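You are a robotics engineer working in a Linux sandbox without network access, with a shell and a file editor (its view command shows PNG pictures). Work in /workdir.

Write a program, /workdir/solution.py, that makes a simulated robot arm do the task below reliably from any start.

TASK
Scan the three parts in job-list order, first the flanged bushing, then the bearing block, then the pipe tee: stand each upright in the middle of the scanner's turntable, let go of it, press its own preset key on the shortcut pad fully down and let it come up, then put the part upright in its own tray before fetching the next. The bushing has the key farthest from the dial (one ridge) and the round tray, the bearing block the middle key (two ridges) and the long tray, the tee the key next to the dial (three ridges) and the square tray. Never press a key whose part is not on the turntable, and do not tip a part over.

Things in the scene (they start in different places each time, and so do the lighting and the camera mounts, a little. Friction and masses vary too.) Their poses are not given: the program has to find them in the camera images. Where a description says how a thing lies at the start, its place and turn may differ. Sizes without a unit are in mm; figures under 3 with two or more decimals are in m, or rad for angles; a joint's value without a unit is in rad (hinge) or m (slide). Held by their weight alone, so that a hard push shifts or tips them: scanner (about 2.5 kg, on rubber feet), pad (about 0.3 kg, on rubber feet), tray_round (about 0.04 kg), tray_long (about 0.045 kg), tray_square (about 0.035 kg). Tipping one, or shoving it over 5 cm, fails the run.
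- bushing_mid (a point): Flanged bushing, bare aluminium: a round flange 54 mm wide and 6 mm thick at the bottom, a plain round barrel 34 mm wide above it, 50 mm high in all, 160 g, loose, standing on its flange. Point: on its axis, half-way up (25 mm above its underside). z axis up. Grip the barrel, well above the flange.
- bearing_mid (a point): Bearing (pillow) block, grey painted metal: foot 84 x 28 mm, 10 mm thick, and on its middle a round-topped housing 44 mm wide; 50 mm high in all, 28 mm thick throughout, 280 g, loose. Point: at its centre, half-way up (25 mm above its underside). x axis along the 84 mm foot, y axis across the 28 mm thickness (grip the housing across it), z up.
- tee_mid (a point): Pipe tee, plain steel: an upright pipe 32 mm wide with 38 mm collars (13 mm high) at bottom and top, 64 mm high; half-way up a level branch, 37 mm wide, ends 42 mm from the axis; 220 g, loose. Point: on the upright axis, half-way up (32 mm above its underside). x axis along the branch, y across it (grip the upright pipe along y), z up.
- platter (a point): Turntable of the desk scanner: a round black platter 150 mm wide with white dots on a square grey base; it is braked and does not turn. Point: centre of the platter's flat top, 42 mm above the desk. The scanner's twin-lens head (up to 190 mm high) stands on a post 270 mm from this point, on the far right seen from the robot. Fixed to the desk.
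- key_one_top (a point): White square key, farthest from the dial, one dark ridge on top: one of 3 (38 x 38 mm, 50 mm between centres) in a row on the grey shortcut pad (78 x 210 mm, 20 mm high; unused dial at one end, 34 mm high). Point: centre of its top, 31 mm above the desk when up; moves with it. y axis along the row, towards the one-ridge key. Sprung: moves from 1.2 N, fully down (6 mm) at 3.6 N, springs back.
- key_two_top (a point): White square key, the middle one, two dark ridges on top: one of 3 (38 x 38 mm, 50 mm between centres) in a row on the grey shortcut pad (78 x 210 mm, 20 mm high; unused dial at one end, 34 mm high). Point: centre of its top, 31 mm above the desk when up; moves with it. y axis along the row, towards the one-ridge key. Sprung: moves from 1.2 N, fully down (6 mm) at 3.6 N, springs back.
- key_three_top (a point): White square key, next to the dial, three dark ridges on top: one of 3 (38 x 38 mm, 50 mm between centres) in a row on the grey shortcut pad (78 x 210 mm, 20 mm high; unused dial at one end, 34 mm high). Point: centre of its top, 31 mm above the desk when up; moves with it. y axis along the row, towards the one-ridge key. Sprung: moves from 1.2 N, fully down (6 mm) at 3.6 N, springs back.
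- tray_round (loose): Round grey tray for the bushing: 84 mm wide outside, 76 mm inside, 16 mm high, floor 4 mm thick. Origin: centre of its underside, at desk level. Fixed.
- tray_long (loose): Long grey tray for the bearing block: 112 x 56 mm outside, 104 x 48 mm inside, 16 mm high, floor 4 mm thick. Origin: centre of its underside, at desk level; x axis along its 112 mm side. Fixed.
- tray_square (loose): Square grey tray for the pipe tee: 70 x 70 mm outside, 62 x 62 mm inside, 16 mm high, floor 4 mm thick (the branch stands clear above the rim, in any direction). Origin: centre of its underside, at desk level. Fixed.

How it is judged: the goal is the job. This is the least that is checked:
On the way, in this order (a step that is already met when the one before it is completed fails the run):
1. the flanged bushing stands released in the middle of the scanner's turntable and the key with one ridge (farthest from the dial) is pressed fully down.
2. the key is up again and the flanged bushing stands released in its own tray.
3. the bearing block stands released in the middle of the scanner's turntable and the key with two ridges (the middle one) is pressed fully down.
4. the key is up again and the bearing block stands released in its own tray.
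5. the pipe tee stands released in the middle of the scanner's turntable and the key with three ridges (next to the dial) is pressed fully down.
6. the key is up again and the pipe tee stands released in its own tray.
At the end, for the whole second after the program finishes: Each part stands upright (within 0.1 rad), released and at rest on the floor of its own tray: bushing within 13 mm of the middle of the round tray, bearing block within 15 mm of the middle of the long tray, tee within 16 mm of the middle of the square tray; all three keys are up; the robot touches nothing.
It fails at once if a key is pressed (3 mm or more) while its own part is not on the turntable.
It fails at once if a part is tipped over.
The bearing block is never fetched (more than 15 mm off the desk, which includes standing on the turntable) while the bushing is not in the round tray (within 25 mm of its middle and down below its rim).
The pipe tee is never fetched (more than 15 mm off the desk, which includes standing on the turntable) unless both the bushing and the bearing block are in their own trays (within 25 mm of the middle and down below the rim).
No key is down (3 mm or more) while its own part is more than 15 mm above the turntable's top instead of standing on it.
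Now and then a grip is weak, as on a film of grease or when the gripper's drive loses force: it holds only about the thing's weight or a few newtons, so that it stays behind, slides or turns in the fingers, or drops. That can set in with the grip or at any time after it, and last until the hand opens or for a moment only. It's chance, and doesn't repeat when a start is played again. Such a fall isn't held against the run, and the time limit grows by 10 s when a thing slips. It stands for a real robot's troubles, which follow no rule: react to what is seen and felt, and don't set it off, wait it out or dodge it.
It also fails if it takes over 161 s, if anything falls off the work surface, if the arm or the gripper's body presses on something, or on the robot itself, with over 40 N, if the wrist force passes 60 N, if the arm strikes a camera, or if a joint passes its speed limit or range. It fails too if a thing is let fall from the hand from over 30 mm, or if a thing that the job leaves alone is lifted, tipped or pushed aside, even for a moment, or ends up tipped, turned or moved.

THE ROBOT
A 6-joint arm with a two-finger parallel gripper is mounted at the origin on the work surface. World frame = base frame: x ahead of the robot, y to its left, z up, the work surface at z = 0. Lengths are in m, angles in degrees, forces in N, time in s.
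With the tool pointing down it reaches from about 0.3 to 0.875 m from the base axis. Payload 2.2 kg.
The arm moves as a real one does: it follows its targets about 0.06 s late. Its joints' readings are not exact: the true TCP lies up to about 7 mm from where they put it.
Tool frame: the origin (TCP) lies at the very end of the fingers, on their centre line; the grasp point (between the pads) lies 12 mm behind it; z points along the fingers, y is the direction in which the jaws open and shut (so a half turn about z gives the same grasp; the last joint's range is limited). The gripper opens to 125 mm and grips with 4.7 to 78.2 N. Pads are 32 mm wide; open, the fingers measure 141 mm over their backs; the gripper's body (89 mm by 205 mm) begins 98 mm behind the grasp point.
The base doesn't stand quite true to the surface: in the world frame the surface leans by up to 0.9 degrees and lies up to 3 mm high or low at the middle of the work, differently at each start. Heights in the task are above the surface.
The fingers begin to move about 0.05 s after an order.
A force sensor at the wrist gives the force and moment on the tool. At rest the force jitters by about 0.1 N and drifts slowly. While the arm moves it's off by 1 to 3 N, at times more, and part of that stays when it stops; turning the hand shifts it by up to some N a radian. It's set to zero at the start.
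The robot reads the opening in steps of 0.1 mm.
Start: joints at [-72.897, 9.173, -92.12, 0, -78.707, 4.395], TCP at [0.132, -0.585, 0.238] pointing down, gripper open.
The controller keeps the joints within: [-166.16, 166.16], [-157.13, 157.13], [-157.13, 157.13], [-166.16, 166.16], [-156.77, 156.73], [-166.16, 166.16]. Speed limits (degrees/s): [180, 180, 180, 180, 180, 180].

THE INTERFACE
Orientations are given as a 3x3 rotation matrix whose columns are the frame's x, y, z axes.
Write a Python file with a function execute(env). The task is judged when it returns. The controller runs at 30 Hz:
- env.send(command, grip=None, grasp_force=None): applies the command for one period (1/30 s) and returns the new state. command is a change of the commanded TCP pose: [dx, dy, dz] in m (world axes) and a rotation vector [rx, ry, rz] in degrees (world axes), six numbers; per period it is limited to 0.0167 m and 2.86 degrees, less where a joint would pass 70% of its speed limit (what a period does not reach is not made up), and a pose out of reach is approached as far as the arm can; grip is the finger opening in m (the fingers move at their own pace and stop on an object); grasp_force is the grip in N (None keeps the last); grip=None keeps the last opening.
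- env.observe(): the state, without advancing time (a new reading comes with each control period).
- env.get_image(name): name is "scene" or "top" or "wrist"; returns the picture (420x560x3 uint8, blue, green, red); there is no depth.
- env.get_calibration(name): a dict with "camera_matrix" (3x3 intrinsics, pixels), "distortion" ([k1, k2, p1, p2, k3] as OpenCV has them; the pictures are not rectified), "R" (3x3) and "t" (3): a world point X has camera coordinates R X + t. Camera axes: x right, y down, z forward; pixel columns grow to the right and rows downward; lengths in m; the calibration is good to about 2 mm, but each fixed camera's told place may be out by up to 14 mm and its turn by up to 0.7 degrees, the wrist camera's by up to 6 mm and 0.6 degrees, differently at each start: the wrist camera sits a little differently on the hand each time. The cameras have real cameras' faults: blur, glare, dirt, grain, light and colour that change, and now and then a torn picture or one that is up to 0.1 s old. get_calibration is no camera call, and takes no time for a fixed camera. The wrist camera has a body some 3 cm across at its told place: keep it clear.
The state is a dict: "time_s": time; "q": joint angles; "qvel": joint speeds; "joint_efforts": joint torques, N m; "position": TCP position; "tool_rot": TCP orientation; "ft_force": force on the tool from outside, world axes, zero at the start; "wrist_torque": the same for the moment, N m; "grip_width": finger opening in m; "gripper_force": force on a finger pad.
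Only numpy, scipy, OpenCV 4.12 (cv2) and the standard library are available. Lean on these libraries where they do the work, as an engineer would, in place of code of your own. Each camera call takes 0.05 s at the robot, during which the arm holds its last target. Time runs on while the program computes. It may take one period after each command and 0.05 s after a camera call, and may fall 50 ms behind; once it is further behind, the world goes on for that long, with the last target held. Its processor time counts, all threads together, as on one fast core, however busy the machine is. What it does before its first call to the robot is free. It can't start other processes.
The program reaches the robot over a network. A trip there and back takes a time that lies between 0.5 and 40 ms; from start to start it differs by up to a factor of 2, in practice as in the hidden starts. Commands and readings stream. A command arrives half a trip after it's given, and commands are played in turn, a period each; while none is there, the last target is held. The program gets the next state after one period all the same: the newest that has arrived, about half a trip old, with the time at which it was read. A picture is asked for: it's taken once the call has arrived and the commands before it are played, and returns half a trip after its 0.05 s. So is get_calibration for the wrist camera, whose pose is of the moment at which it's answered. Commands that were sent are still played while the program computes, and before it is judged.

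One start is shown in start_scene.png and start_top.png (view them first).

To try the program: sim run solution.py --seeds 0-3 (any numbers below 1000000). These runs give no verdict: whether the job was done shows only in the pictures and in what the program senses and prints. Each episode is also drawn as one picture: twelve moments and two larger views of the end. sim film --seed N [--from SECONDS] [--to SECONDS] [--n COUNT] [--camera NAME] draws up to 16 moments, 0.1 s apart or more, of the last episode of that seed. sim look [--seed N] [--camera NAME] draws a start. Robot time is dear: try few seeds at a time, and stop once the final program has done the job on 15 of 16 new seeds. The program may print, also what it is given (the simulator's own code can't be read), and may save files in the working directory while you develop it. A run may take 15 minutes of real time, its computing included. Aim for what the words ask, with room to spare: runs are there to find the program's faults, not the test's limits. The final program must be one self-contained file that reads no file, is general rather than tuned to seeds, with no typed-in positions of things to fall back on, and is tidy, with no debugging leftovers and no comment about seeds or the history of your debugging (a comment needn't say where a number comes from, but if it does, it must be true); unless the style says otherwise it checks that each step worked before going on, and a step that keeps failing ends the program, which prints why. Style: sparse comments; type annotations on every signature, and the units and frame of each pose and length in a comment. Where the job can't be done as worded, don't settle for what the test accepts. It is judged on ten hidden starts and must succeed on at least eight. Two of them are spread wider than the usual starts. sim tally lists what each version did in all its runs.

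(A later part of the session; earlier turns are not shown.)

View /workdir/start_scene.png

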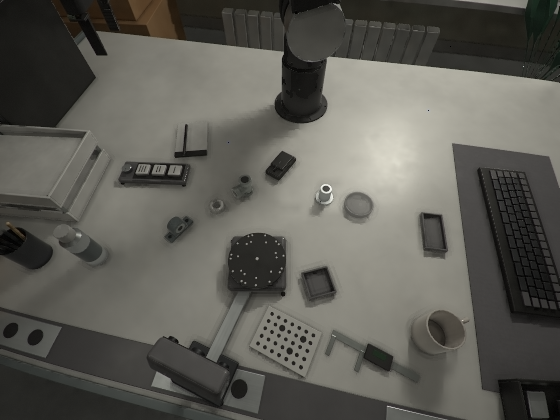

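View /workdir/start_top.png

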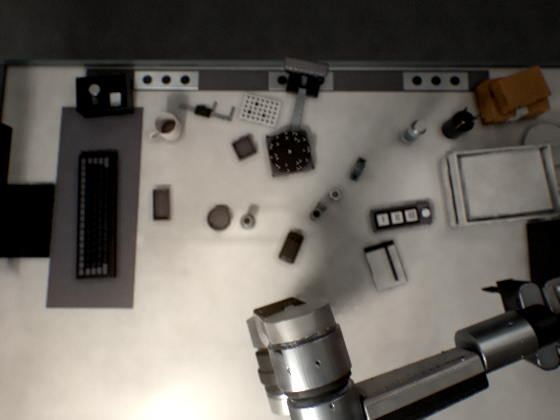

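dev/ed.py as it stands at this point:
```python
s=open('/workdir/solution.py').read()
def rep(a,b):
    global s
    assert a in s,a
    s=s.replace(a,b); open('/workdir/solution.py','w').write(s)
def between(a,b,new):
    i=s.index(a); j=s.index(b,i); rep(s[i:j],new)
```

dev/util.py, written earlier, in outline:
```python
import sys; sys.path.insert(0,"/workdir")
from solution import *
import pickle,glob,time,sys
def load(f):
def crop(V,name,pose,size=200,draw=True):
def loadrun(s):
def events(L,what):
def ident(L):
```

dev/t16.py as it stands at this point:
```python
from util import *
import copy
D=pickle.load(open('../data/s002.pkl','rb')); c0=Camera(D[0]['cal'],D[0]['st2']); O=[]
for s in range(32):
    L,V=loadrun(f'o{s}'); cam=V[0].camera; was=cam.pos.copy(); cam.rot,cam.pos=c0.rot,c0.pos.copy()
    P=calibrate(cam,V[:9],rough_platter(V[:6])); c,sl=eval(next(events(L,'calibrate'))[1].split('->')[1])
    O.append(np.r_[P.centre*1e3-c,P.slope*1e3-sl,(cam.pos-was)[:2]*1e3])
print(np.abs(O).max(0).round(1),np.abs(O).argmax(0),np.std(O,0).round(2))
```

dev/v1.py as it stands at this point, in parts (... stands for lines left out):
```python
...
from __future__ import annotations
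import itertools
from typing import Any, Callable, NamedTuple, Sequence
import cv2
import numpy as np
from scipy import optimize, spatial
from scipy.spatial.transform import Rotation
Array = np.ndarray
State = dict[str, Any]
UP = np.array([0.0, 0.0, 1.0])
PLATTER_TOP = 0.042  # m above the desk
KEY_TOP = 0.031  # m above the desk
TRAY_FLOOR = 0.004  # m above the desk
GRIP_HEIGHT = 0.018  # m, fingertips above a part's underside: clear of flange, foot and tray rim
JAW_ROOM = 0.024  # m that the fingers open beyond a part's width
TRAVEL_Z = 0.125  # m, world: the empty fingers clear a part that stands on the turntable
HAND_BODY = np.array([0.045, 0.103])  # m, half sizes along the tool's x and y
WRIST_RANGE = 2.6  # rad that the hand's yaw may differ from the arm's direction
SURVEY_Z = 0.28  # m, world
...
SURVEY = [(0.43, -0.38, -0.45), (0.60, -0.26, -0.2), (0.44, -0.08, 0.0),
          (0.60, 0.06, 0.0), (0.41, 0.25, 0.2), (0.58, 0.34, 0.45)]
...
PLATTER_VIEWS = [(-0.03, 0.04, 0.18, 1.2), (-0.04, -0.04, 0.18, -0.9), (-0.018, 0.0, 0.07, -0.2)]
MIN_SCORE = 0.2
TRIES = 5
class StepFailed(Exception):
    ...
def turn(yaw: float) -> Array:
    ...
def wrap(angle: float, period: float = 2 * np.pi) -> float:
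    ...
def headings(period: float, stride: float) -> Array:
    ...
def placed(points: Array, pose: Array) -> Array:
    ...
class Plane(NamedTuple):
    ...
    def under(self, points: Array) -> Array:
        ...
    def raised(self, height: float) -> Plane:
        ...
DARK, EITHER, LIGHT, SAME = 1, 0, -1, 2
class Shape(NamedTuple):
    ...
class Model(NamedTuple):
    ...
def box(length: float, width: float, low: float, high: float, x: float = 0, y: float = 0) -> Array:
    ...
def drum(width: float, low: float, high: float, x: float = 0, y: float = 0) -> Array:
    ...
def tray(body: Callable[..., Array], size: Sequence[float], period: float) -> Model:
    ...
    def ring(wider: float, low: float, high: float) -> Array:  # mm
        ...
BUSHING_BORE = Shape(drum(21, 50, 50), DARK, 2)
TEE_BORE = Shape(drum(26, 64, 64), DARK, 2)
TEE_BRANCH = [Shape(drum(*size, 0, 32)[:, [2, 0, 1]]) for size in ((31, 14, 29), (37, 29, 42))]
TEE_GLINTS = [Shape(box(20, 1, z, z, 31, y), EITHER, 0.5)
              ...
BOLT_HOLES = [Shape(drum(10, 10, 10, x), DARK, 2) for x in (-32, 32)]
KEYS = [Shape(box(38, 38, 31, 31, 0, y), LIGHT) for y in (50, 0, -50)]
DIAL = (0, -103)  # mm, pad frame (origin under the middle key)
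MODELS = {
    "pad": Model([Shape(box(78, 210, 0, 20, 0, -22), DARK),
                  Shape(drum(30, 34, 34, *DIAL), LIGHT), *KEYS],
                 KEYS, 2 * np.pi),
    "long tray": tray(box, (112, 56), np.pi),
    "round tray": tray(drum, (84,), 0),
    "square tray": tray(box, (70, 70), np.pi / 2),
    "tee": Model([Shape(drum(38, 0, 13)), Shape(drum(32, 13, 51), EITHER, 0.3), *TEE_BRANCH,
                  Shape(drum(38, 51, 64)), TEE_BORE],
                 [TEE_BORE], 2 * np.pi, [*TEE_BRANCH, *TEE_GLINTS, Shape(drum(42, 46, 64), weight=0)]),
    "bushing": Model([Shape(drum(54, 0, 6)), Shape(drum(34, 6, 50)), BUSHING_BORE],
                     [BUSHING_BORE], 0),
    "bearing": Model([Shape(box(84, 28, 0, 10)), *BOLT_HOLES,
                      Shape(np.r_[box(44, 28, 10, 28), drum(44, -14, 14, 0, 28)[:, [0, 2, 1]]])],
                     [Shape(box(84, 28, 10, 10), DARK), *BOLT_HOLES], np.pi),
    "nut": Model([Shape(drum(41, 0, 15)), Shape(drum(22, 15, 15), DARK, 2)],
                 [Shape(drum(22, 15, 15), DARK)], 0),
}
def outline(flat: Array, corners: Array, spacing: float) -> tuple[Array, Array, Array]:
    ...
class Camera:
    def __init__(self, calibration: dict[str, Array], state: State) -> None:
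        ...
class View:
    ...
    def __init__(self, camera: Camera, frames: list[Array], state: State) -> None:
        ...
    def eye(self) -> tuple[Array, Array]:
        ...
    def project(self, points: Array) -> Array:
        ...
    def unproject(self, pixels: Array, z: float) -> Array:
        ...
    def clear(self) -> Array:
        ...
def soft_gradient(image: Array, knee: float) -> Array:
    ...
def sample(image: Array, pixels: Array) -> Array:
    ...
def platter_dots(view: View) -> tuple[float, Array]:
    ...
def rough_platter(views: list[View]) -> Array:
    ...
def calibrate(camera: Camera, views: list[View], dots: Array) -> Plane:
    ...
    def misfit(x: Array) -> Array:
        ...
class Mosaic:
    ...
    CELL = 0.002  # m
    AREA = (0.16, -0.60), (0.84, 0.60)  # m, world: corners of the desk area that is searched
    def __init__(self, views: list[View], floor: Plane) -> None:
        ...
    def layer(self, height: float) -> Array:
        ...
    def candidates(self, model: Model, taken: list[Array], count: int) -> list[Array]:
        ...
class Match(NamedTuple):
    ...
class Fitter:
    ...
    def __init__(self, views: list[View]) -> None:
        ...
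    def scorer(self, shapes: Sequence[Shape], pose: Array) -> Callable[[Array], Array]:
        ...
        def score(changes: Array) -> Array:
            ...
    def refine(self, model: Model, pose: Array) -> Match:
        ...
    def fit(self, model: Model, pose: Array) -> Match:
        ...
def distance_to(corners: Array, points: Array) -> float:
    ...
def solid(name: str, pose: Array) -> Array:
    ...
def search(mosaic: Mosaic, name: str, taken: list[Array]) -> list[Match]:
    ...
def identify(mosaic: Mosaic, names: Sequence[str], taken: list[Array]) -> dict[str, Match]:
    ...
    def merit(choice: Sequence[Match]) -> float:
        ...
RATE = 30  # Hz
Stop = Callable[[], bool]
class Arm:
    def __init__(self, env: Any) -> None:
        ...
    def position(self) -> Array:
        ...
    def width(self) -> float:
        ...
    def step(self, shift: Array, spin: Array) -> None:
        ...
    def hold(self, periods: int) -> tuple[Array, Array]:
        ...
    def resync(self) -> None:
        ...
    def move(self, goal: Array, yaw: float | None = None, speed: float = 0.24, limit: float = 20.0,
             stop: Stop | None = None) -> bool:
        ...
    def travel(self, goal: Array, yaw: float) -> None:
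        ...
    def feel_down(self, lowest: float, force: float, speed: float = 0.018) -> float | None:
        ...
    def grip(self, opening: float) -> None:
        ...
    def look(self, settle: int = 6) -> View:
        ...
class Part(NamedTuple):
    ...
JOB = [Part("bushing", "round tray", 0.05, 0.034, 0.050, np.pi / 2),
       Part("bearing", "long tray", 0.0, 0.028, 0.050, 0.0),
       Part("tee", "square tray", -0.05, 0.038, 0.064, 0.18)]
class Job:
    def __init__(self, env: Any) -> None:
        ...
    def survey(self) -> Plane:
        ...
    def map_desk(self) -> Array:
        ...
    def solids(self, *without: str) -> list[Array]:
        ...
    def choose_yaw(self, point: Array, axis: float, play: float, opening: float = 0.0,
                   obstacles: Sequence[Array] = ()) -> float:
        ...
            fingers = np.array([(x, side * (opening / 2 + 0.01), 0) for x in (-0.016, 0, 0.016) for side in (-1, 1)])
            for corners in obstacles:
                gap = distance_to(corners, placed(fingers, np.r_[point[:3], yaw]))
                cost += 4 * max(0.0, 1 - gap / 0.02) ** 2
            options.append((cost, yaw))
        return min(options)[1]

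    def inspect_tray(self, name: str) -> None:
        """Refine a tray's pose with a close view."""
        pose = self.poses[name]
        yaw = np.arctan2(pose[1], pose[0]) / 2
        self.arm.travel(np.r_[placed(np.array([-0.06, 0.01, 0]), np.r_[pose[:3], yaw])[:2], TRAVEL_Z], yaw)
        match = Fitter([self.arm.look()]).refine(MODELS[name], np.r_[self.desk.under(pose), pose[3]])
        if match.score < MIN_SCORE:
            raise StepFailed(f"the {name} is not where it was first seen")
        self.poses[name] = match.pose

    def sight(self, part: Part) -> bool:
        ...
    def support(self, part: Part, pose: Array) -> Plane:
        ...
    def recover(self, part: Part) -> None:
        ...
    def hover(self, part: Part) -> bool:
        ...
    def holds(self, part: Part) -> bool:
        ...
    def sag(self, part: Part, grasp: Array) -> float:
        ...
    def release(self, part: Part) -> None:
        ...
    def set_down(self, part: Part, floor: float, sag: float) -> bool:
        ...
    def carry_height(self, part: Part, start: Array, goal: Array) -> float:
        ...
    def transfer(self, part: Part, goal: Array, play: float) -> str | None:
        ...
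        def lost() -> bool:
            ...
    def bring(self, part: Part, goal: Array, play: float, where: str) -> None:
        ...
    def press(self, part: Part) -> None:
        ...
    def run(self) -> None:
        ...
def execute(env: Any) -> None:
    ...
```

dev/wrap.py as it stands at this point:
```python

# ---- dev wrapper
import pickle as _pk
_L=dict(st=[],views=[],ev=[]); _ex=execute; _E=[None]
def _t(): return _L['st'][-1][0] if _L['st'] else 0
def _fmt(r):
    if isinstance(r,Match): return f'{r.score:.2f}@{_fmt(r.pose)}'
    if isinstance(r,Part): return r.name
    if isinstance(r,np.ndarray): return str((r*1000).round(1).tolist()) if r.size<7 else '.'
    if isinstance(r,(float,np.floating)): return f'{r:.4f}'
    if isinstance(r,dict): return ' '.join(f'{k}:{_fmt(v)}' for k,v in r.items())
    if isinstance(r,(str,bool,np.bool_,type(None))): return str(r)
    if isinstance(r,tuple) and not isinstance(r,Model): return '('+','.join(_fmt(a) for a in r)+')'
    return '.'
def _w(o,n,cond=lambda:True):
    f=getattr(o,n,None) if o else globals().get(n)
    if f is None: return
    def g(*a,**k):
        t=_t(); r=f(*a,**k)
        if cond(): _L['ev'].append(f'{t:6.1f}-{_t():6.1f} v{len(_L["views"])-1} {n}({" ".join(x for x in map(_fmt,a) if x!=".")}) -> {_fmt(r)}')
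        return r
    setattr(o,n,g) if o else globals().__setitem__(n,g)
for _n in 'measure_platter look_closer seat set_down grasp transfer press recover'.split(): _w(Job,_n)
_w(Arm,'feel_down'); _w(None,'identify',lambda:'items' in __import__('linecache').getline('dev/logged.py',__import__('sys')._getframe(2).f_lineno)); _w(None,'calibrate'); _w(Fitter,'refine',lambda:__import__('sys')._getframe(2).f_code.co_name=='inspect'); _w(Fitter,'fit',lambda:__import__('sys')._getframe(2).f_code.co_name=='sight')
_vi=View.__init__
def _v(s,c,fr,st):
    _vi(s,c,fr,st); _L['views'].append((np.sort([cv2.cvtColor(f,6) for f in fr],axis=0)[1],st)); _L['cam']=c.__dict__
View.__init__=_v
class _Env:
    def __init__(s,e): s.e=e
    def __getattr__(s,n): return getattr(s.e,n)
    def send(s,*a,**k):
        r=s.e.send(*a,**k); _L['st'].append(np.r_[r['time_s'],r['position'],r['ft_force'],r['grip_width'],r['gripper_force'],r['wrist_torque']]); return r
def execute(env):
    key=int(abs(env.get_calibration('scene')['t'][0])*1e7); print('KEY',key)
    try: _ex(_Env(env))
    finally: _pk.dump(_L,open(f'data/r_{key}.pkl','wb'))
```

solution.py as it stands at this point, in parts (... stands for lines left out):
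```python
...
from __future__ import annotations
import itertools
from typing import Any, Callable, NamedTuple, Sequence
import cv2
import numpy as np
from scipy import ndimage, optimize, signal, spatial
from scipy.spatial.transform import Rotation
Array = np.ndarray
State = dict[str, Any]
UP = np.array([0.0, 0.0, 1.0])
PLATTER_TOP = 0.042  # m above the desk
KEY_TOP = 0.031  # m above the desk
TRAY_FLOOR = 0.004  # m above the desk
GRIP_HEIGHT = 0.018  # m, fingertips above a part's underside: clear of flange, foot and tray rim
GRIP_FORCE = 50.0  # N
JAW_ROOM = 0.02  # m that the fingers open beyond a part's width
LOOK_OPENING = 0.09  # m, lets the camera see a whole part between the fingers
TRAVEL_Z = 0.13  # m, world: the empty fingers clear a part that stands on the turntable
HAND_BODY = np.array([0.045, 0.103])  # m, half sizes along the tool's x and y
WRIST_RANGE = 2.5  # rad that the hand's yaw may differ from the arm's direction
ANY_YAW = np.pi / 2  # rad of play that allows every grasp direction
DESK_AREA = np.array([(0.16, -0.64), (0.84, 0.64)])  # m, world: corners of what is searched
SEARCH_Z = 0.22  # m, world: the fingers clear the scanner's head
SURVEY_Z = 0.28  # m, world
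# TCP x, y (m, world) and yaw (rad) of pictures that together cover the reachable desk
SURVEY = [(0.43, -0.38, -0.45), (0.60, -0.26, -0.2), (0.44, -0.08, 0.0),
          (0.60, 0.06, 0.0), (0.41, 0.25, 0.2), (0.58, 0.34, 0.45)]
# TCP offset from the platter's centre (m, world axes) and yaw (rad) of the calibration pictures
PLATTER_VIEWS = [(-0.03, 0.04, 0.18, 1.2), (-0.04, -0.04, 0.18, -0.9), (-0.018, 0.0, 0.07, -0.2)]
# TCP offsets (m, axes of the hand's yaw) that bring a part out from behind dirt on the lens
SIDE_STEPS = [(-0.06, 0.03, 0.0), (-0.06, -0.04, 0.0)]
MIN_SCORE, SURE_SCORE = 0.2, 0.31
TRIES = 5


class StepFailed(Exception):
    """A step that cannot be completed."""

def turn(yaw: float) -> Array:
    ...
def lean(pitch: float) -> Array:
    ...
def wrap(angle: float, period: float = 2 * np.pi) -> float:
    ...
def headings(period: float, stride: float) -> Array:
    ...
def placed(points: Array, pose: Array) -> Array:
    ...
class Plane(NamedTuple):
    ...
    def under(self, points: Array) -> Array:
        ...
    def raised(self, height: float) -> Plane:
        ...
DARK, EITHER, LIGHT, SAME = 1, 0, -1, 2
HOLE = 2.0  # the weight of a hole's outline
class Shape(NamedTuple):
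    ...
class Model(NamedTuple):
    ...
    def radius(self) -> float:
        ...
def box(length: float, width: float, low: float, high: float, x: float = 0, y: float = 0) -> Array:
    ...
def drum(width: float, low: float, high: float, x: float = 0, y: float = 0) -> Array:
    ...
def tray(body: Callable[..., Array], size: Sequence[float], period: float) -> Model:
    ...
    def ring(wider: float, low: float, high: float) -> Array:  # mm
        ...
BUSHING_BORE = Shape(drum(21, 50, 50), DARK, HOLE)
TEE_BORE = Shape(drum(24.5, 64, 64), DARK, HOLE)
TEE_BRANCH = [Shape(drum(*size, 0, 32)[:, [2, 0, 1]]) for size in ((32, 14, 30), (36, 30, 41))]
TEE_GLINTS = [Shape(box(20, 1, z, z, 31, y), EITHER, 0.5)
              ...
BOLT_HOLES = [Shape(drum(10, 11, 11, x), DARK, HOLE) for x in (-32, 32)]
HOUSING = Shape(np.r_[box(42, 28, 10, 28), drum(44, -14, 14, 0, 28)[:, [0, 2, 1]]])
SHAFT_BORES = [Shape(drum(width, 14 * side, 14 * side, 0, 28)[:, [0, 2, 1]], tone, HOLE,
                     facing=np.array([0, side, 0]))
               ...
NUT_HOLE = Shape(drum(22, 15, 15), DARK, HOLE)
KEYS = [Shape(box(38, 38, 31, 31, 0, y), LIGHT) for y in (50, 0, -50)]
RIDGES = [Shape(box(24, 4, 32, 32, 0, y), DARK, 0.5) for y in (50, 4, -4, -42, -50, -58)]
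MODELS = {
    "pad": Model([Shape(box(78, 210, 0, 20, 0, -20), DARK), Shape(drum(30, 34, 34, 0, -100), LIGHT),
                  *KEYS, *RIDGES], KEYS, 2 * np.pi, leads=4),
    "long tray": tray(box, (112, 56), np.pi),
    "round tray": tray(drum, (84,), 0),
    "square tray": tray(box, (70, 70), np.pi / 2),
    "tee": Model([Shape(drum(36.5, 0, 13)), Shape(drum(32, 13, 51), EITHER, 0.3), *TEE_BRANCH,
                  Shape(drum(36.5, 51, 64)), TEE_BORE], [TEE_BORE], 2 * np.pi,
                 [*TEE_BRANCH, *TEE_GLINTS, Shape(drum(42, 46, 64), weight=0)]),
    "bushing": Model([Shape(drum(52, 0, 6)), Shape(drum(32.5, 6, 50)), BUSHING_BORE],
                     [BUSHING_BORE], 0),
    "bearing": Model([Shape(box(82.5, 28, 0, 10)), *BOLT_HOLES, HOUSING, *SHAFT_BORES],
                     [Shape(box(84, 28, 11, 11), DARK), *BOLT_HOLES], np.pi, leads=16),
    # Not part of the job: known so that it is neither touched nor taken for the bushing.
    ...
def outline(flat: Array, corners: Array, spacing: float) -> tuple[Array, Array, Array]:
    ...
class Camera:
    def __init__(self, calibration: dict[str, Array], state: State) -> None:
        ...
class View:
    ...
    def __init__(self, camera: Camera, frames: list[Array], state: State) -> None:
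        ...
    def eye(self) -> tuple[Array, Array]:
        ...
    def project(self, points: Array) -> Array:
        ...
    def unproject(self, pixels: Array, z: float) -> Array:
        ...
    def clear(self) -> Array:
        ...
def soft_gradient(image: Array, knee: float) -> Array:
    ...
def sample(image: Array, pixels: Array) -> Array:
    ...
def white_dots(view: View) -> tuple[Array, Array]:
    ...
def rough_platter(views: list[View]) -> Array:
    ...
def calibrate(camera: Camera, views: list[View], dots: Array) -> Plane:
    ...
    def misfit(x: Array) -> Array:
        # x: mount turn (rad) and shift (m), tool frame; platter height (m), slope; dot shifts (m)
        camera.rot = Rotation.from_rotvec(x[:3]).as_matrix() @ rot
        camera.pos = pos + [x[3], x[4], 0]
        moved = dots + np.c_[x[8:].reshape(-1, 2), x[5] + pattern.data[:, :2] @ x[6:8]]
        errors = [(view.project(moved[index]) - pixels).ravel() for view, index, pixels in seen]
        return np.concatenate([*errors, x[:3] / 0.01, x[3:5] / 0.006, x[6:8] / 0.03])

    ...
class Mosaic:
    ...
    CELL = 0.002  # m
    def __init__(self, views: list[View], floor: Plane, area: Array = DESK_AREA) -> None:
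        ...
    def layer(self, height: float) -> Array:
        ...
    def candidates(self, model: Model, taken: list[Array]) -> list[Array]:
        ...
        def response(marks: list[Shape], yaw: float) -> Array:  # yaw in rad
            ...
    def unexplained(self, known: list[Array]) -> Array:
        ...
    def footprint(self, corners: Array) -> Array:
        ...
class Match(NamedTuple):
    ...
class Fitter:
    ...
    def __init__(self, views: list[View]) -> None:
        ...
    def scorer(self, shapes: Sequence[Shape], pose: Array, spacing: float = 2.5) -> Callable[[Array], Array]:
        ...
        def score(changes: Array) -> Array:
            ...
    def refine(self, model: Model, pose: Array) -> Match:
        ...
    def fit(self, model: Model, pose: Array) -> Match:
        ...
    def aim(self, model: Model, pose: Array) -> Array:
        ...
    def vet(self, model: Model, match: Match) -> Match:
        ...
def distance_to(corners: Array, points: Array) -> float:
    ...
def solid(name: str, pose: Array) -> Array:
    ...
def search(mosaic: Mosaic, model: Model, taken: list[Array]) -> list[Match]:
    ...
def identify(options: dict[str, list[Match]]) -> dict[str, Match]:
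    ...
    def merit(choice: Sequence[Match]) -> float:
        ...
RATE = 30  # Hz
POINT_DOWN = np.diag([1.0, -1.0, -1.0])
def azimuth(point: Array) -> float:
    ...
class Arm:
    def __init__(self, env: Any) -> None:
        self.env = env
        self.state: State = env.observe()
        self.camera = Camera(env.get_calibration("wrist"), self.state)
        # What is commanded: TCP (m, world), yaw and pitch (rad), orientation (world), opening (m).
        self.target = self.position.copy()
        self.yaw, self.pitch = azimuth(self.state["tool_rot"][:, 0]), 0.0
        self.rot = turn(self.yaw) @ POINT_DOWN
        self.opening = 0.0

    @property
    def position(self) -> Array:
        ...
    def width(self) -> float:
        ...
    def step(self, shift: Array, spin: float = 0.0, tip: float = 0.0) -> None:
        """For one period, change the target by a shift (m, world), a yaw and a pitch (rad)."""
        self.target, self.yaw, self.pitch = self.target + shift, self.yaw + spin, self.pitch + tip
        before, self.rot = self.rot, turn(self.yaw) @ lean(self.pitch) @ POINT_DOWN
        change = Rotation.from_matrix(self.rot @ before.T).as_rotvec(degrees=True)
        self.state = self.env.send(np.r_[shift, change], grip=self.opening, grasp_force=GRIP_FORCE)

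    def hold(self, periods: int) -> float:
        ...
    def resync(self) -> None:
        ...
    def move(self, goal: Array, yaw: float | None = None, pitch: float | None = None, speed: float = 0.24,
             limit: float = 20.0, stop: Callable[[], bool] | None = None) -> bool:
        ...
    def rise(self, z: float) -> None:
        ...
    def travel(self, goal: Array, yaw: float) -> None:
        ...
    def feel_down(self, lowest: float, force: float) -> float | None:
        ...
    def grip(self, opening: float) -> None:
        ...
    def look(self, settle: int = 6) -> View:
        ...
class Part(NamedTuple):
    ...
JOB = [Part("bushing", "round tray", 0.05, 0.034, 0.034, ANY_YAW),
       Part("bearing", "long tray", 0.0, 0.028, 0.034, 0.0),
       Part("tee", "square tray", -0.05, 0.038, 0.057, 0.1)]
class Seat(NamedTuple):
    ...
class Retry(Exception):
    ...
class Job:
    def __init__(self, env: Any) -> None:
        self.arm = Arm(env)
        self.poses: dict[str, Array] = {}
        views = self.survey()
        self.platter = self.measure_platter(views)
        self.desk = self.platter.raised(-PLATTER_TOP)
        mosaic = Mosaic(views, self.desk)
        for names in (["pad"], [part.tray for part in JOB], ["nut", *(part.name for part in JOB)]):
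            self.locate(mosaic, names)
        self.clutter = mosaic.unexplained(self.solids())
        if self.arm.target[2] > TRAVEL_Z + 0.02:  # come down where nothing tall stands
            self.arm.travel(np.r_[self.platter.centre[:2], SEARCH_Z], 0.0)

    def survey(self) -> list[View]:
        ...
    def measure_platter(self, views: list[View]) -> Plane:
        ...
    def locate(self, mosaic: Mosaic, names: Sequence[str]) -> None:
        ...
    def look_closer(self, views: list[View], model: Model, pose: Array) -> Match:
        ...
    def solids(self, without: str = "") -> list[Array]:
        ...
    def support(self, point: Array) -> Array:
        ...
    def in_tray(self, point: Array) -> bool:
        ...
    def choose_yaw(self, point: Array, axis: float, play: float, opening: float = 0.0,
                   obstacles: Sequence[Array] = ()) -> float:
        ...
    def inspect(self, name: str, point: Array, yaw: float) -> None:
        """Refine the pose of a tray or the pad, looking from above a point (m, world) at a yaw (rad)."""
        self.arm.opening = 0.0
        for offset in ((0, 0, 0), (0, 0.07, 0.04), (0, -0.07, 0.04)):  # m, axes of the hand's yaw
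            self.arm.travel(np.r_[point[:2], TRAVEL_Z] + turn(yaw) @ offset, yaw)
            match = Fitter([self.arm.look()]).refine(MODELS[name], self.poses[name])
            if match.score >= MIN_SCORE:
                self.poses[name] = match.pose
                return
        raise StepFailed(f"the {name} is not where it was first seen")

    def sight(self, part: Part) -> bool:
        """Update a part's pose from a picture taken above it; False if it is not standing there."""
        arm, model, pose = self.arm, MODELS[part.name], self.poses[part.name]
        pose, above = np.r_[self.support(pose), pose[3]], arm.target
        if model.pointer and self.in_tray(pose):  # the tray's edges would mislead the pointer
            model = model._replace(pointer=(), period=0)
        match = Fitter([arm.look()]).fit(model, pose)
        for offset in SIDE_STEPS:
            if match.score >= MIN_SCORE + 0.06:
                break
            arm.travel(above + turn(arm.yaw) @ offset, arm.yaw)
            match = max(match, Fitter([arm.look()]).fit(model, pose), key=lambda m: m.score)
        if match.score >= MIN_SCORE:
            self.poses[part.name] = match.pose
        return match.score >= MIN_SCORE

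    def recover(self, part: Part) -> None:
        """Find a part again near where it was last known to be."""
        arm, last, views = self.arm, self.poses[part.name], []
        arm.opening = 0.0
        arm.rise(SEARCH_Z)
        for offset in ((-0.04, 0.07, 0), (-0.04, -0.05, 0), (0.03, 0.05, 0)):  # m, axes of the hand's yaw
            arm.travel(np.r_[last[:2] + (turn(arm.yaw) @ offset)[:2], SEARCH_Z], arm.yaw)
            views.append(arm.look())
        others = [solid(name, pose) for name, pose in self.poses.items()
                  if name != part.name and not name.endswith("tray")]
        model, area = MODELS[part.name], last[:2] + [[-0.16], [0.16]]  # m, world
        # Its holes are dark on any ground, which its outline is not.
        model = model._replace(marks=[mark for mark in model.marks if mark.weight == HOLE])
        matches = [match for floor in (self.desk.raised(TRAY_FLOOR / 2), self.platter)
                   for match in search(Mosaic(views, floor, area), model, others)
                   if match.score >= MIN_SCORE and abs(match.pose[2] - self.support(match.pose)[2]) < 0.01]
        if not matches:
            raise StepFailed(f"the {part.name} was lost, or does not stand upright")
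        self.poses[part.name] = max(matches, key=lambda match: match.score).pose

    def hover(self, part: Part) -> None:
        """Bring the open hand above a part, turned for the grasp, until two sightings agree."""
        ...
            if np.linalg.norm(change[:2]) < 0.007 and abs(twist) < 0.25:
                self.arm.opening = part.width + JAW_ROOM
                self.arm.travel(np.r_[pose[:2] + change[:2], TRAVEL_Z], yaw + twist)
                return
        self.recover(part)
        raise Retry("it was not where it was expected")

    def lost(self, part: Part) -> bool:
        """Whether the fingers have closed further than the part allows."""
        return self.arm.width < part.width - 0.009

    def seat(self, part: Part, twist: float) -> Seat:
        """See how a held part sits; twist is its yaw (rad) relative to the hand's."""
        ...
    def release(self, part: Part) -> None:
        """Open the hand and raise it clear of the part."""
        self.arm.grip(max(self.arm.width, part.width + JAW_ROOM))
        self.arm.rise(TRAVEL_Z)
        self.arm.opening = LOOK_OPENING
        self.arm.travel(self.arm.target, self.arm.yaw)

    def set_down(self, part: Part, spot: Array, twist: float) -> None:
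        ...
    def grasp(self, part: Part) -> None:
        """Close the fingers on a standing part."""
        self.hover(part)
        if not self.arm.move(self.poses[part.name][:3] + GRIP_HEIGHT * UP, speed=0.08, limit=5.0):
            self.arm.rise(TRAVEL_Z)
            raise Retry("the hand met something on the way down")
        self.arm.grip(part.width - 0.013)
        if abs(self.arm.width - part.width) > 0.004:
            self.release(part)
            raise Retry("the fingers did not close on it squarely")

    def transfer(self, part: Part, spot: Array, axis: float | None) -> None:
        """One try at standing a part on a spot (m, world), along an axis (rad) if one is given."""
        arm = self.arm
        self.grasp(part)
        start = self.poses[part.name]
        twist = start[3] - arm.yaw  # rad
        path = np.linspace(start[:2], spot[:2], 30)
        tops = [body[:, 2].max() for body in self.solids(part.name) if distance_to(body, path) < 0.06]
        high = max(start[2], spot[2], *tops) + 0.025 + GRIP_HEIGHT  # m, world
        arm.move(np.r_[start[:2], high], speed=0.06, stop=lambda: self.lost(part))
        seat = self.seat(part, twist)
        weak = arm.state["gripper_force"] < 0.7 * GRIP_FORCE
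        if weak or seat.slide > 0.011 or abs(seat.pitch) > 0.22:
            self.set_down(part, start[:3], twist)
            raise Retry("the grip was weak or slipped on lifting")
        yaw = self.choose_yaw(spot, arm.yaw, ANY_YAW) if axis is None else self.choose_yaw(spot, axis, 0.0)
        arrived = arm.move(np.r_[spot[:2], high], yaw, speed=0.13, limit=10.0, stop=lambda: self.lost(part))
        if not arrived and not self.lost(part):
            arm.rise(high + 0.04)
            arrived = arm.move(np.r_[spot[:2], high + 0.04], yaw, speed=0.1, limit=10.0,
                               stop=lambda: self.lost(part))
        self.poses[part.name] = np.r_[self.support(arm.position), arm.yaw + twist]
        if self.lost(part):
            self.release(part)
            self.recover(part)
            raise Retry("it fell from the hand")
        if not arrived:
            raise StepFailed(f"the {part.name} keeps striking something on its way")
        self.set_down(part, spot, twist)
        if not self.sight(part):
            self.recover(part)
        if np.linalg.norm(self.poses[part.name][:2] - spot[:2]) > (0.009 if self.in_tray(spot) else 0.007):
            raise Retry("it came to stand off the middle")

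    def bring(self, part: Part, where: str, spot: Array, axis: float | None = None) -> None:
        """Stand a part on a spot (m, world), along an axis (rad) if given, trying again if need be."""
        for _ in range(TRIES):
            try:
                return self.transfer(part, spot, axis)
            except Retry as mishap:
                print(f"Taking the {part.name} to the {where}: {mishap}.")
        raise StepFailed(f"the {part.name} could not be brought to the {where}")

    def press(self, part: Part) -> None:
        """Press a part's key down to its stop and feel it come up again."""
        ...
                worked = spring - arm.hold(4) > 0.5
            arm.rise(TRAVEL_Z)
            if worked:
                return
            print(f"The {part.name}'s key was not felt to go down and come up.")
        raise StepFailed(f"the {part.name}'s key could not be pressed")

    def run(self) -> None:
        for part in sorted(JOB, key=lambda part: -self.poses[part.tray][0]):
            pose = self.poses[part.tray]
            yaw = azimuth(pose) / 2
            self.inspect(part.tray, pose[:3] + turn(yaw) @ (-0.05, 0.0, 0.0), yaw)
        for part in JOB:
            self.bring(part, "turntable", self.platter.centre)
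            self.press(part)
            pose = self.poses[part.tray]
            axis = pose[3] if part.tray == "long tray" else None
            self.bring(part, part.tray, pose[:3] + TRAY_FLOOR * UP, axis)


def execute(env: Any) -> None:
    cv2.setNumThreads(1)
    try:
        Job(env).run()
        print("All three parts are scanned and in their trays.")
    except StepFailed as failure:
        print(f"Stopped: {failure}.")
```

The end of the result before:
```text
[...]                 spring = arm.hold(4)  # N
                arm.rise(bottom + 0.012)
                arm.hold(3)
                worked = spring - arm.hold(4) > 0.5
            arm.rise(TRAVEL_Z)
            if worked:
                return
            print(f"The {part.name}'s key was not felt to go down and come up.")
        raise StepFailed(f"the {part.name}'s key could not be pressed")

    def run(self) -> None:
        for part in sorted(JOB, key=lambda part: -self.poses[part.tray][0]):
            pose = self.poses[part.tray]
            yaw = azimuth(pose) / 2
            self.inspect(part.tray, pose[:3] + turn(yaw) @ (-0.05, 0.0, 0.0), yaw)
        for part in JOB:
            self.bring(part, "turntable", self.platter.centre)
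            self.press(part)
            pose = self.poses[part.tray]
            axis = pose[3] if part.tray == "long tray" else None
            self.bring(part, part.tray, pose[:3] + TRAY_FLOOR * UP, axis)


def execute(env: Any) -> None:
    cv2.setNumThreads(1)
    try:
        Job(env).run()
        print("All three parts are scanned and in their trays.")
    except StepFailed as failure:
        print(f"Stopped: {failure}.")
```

```bash
cd /workdir/dev; python3 - <<'E'
from ed import *
between("    def sight(","    def recover",'''    def sight(self, part: Part) -> bool:
        """Update a part's pose from a picture taken above it; False if it is not standing there."""
        arm, model, pose = self.arm, MODELS[part.name], self.poses[part.name]
        pose, above = np.r_[self.support(pose), pose[3]], arm.target
        # One picture is too little to read a pointer, so that yaw is kept or taken from several.
        plain = model._replace(pointer=(), period=0) if model.pointer else model
        sightings = []
        for offset in (None, *SIDE_STEPS):
            if offset is not None:
                arm.travel(above + turn(arm.yaw) @ offset, arm.yaw)
            view = arm.look()
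            sightings.append((*Fitter([view]).fit(plain, pose), view))
            if sightings[-1][0] >= MIN_SCORE + 0.06:
                break
        score, pose, view = max(sightings, key=lambda sighting: sighting[0])
        if score < MIN_SCORE:
            return False
        if model.pointer and self.still_in[part.name]:
            pose = Fitter([*self.still_in[part.name], view, view]).aim(model, pose)
        self.poses[part.name] = pose
        return True

''')
rep('''        mosaic = Mosaic(views, self.desk)
''','''        self.still_in = {part.name: views for part in JOB}  # views in which it stands as it does now
        mosaic = Mosaic(views, self.desk)
''')
rep('''key=lambda match: match.score).pose

    def hover''','''key=lambda match: match.score).pose
        self.still_in[part.name] = views

    def hover''')
rep('''        self.arm.grip(part.width - 0.013)
        if abs(self.arm.width - part.width) > 0.004:
            self.release(part)
''','''        self.arm.grip(part.width - 0.013)
        self.still_in[part.name] = []
        if abs(self.arm.width - part.width) > 0.004:
            self.release(part)
            self.recover(part)
''')
rep('''            self.arm.rise(TRAVEL_Z)
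            raise Retry("the hand met''','''            self.arm.rise(TRAVEL_Z)
            self.recover(part)
            raise Retry("the hand met''')
E
cat > t16.py <<'E'
from util import *
import re,solution,inspect
from multiprocessing import Pool
D=pickle.load(open('../data/s002.pkl','rb')); c0=Camera(D[0]['cal'],D[0]['st2'])
src=inspect.getsource(calibrate); var={'new':src,'n18':src.replace('>= 12','>= 18'),
 'w':src.replace("- pixels).ravel()","- pixels).ravel()/(1+(np.linalg.norm(view.tcp[:2]-dots[0,:2])/0.2)**2)")}
def job(s):
    L,V=loadrun(f'o{s}'); cam=V[0].camera; S=np.array(L['st']); K=[];T=[]
    for _,e in events(L,'feel_down'):
        if 'None' in e: continue
        t=float(re.match(r'\s*[\d.]+-\s*([\d.]+)',e)[1]); p=S[np.abs(S[:,0]-t).argmin(),1:4].copy(); p[2]=float(e.split()[-1])
        if ' 2.5000' in e: z0=p
        if ' 6.5000' in e or ' 5.0000' in e: K.append(p-z0+[0,0,.017])
        if ' 3.0000' in e and p[2]<.04 and p[1]>.1: T.append(p-z0+[0,0,.042-.022])
    A=np.array(K[:1]+T); c,sl=eval(next(events(L,'calibrate'))[1].split('->')[1]); o=[np.array(sl)/1e3]
    for v in var.values():
        g=dict(vars(solution)); exec(v,g); cam.rot,cam.pos=c0.rot,c0.pos.copy(); o.append(g['calibrate'](cam,V[:9],rough_platter(V[:6])).slope)
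    return np.array([(A[:,2]-A[:,:2]@q)*1e3 for q in o]).T
R=np.vstack(Pool(4).map(job,[s for s in range(32) if not 20<=s<=23])); print('old',list(var)); print(np.sqrt((R**2).mean(0)).round(2),np.abs(R).max(0).round(1))
E
OMP_NUM_THREADS=1 python3 t16.py
```

```text
old ['new', 'n18', 'w']
[0.99 1.12 1.28 1.  ] [3.5 3.4 3.7 3.1]
```

```bash
cd /workdir; sim run solution.py --seeds 100-107 | grep -v printed:
```

```text
seed 100: ran (124.58 s, 5.72 s of it while the program computed)
  peaks (forces smoothed over 0.04 s; joint_speed as a share of its limit): {'wrist_N': 16.43, 'joint_speed': 0.53}
    All three parts are scanned and in their trays.
seed 101: ran (131.09 s, 5.49 s of it while the program computed)
  peaks (forces smoothed over 0.04 s; joint_speed as a share of its limit): {'wrist_N': 16.46, 'joint_speed': 0.51}
    Taking the bearing to the turntable: the grip was weak or slipped on lifting.
    All three parts are scanned and in their trays.
seed 102: ran (77.96 s, 5.58 s of it while the program computed)
  peaks (forces smoothed over 0.04 s; joint_speed as a share of its limit): {'wrist_N': 13.33, 'joint_speed': 0.55}
    Taking the bushing to the round tray: it fell from the hand.
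    Stopped: the bushing was lost, or does not stand upright.
seed 103: ran (126.9 s, 5.63 s of it while the program computed)
  peaks (forces smoothed over 0.04 s; joint_speed as a share of its limit): {'wrist_N': 15.58, 'joint_speed': 0.52}
    Taking the bushing to the turntable: the grip was weak or slipped on lifting.
    All three parts are scanned and in their trays.
seed 104: ran (121.92 s, 5.79 s of it while the program computed)
  peaks (forces smoothed over 0.04 s; joint_speed as a share of its limit): {'wrist_N': 18.99, 'joint_speed': 0.55}
    All three parts are scanned and in their trays.
seed 105: ran (122.29 s, 5.67 s of it while the program computed)
  peaks (forces smoothed over 0.04 s; joint_speed as a share of its limit): {'wrist_N': 13.86, 'joint_speed': 0.55}
    All three parts are scanned and in their trays.
seed 106: ran (128.75 s, 5.09 s of it while the program computed)
  peaks (forces smoothed over 0.04 s; joint_speed as a share of its limit): {'wrist_N': 14.83, 'joint_speed': 0.51}
    Taking the bearing to the turntable: the grip was weak or slipped on lifting.
    All three parts are scanned and in their trays.
seed 107: ran (127.36 s, 5.39 s of it while the program computed)
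  peaks (forces smoothed over 0.04 s; joint_speed as a share of its limit): {'wrist_N': 13.07, 'joint_speed': 0.52}
    Taking the bearing to the long tray: the grip was weak or slipped on lifting.
    All three parts are scanned and in their trays.
seed 100 drawn, picture: /workdir/pics/film_62_100.png
seed 101 drawn, picture: /workdir/pics/film_62_101.png
seed 102 drawn, picture: /workdir/pics/film_62_102.png
seed 103 drawn, picture: /workdir/pics/film_62_103.png
seed 104 drawn, picture: /workdir/pics/film_62_104.png
seed 105 drawn, picture: /workdir/pics/film_62_105.png
seed 106 drawn, picture: /workdir/pics/film_62_106.png
seed 107 drawn, picture: /workdir/pics/film_62_107.png
8 run
```

```bash
cd /workdir; sim film --seed 102 --from 53 --to 60.5 --n 16 --camera wrist; cp $(ls -t pics/part_* | head -1) pics/m0.png
```

View /workdir/pics/film_62_102.png

View /workdir/pics/m0.png

```text
picture: /workdir/pics/part_3_102.png
```

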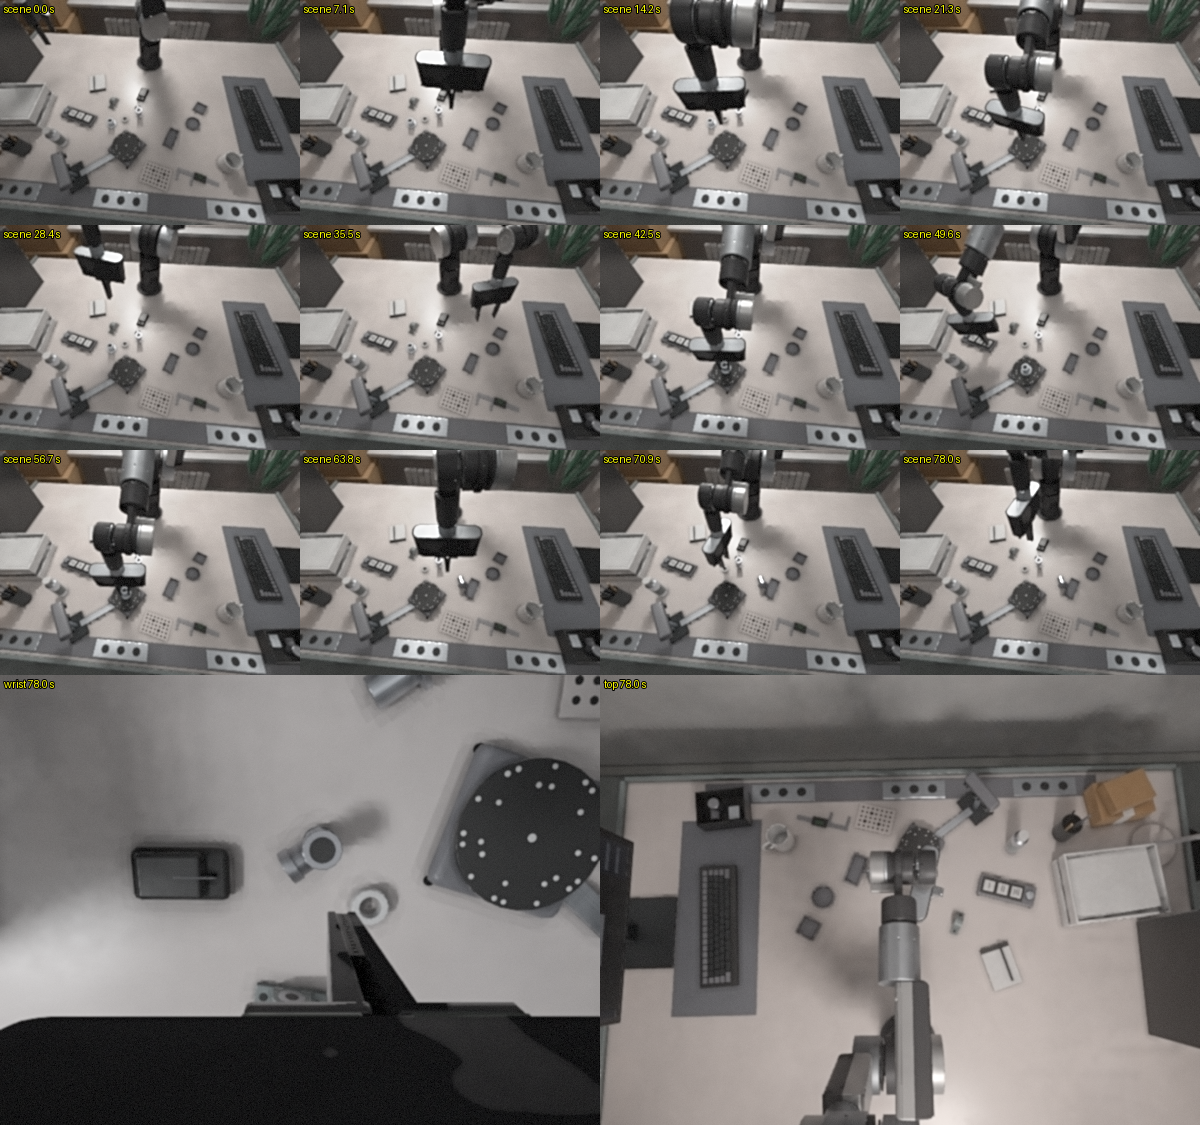

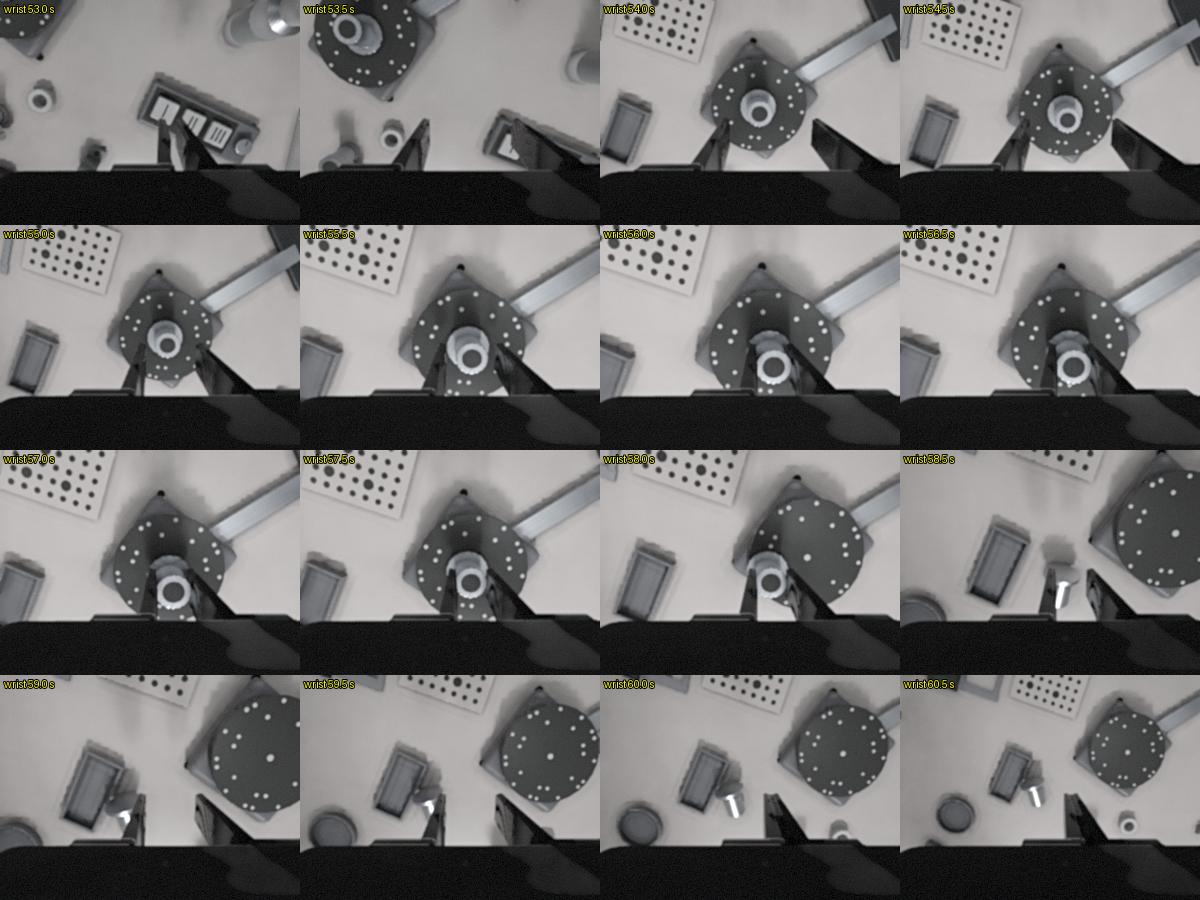

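```bash
cd /workdir/dev; cp ../solution.py v3.py; python3 - <<'E'
from ed import *
between("    def transfer(","    def bring",'''    def is_free(self, part: Part, point: Array) -> bool:
        """Whether a part can be stood below a point (m, world) and grasped there again."""
        if np.linalg.norm(point[:2] - self.platter.centre[:2]) < 0.05:
            return True
        gaps = [distance_to(body, point[None]) for body in self.solids(part.name)]  # m
        return min(*gaps, *np.linalg.norm(self.clutter - point[:2], axis=1)) > 0.05

    def carry(self, part: Part, spot: Array, yaw: float, twist: float) -> Array:
        """Take a grasped part to above a spot (m, world), ending at a yaw; twist as in `seat` (rad).

        Returns the spot reached, which is the nearest free one on the way if the grip gives.
        """
        arm, start = self.arm, self.poses[part.name]
        path = np.linspace(np.r_[start[:2], arm.yaw], np.r_[spot[:2], yaw], 60)  # x, y, the hand's yaw
        tops = [body[:, 2].max() for body in self.solids(part.name) if distance_to(body, path) < 0.06]
        high = max(start[2], spot[2], *tops) + 0.025 + GRIP_HEIGHT  # m, world
        for _ in range(2 * TRIES):
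            if arm.target[2] < high - 0.003:
                arm.move(np.r_[arm.target[:2], high], speed=0.06, stop=self.weak)
            elif arm.move(np.r_[spot[:2], high], yaw, speed=0.13, limit=10.0, stop=self.weak):
                return spot
            elif not self.weak():  # it struck something
                high += 0.02
            if self.weak():
                arm.brake()
            seat = self.seat(part, twist)
            if self.lost(part):
                return self.support(arm.position)
            if self.weak() or seat.slide > 0.011 or abs(seat.pitch) > 0.22:
                free = [path[0], *(point for point in path if self.is_free(part, point)), path[-1]]
                refuge = min(free, key=lambda point: np.linalg.norm(point[:2] - arm.target[:2]))
                if np.linalg.norm(refuge[:2] - arm.target[:2]) > 0.006:
                    arm.rise(high + seat.slide)
                    arm.move(np.r_[refuge[:2], arm.target[2]], refuge[2], speed=0.08, limit=10.0,
                             stop=lambda: self.lost(part))
                return self.support(arm.target)
        raise StepFailed(f"the {part.name} keeps striking something on its way")

    def transfer(self, part: Part, spot: Array, axis: float | None) -> None:
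        """One try at standing a part on a spot (m, world), along an axis (rad) if one is given."""
        arm = self.arm
        self.grasp(part)
        twist = self.poses[part.name][3] - arm.yaw  # rad
        yaw = self.choose_yaw(spot, arm.yaw, ANY_YAW) if axis is None else self.choose_yaw(spot, axis, 0.0)
        reached = self.carry(part, spot, yaw, twist)
        self.poses[part.name] = np.r_[reached, arm.yaw + twist]
        if self.lost(part):
            self.release(part)
            self.recover(part)
            raise Retry("it fell from the hand")
        self.set_down(part, reached, twist)
        if not self.sight(part):
            self.recover(part)
        if np.linalg.norm(reached - spot) > 0.009:
            raise Retry("the grip was weak or slipped, so it was put down")
        if np.linalg.norm(self.poses[part.name][:2] - spot[:2]) > (0.009 if self.in_tray(spot) else 0.007):
            raise Retry("it came to stand off the middle")

''')
rep('''    def lost(self''','''    def weak(self) -> bool:
        """Whether the pads press with much less than the commanded force."""
        return self.arm.state["gripper_force"] < 0.7 * GRIP_FORCE

    def lost(self''')
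rep('''        self.opening = 0.0

    @property''','''        self.opening = 0.0
        self.pace = np.zeros(4)  # the last period's shift (m, world) and change of yaw (rad)

    @property''')
rep('''        before, self.rot = self.rot''','''        self.pace = np.r_[shift, spin]
        before, self.rot = self.rot''')
rep('''    def rise(''','''    def brake(self) -> None:
        """Come to rest within a few periods after a move that ended early."""
        pace = self.pace
        for share in (0.7, 0.4, 0.15):
            self.step(pace[:3] * share, pace[3] * share)

    def rise(''')
between("        matches = [match for floor in","        if not matches",'''        matches = [match for floor in (self.desk.raised(TRAY_FLOOR / 2), self.platter)
                   for match in search(Mosaic(views, floor, area), model, others)
                   if match.score >= FAIR_SCORE and abs(match.pose[2] - self.support(match.pose)[2]) < 0.01
                   and all(distance_to(body, match.pose[None]) > 0.008 for body in others)]
''')
rep("MIN_SCORE + 0.06","FAIR_SCORE"); rep("MIN_SCORE, SURE_SCORE = 0.2, 0.31","MIN_SCORE, FAIR_SCORE, SURE_SCORE = 0.2, 0.25, 0.31")
rep('''    def bring(self, part: Part, where: str, spot: Array, axis: float | None = None) -> None:
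        """Stand a part on a spot (m, world), along an axis (rad) if given, trying again if need be."""
        for _ in range(TRIES):
            try:
                return self.transfer(part, spot, axis)
''','''    def bring(self, part: Part, where: str) -> None:
        """Stand a part in the middle of the turntable or of a tray, trying again if need be."""
        for _ in range(TRIES):
            spot, axis = self.platter.centre, None
            if where == part.tray:
                spot = self.support(self.poses[where])
                axis = self.poses[where][3] if where == "long tray" else None
            try:
                return self.transfer(part, spot, axis)
''')
between("    def run(self)","\n\ndef execute",'''    def run(self) -> None:
        for part in sorted(JOB, key=lambda part: -self.poses[part.tray][0]):
            self.inspect_tray(part.tray)
        for part in JOB:
            self.bring(part, "turntable")
            self.press(part)
            self.bring(part, part.tray)
''')
rep('''    def sight(''','''    def inspect_tray(self, name: str) -> None:
        pose = self.poses[name]
        yaw = azimuth(pose) / 2
        self.inspect(name, pose[:3] + turn(yaw) @ (-0.05, 0.0, 0.0), yaw)

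    def sight(''')
rep('''            self.recover(part)
            raise Retry("it fell from the hand")''','''            self.recover(part)
            for later in JOB[JOB.index(part):]:  # the fall may have shifted an empty tray
                gap = distance_to(solid(later.tray, self.poses[later.tray]), self.poses[part.name][None])  # m
                if 0 < gap < 0.045:
                    self.inspect_tray(later.tray)
            raise Retry("it fell from the hand")''')
rep("Fitter([self.arm.look()]).refine(MODELS[name], self.poses[name])","Fitter([self.arm.look()]).fit(MODELS[name], self.poses[name])")
E
cat > t17.py <<'E'
from util import *
E=[]
for s in [s for s in range(8,32) if s not in (16,26,28)]:
    L,V=loadrun(f'o{s}'); P=ident(L); N=sorted([p.tray for p in JOB],key=lambda n:-P[n][0])
    for n,v in list(zip(N,V[9:12]))+[('pad',V[i]) for i,_ in events(L,'press(')]:
        F=Fitter([v]); E.append((round(np.linalg.norm((F.fit(MODELS[n],P[n]).pose-F.refine(MODELS[n],P[n]).pose)*[1,1,0,.05])*1e3,1).item(),s,n))
print(sorted(E)[-8:])
E
python3 t17.py; sed -i 's/set_down grasp/set_down carry grasp/' wrap.py
```

```text
[(0.0, 30, 'pad'), (0.0, 30, 'round tray'), (0.0, 30, 'square tray'), (0.0, 31, 'long tray'), (0.0, 31, 'pad'), (0.0, 31, 'round tray'), (0.0, 31, 'square tray'), (1.2, 9, 'pad')]
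```

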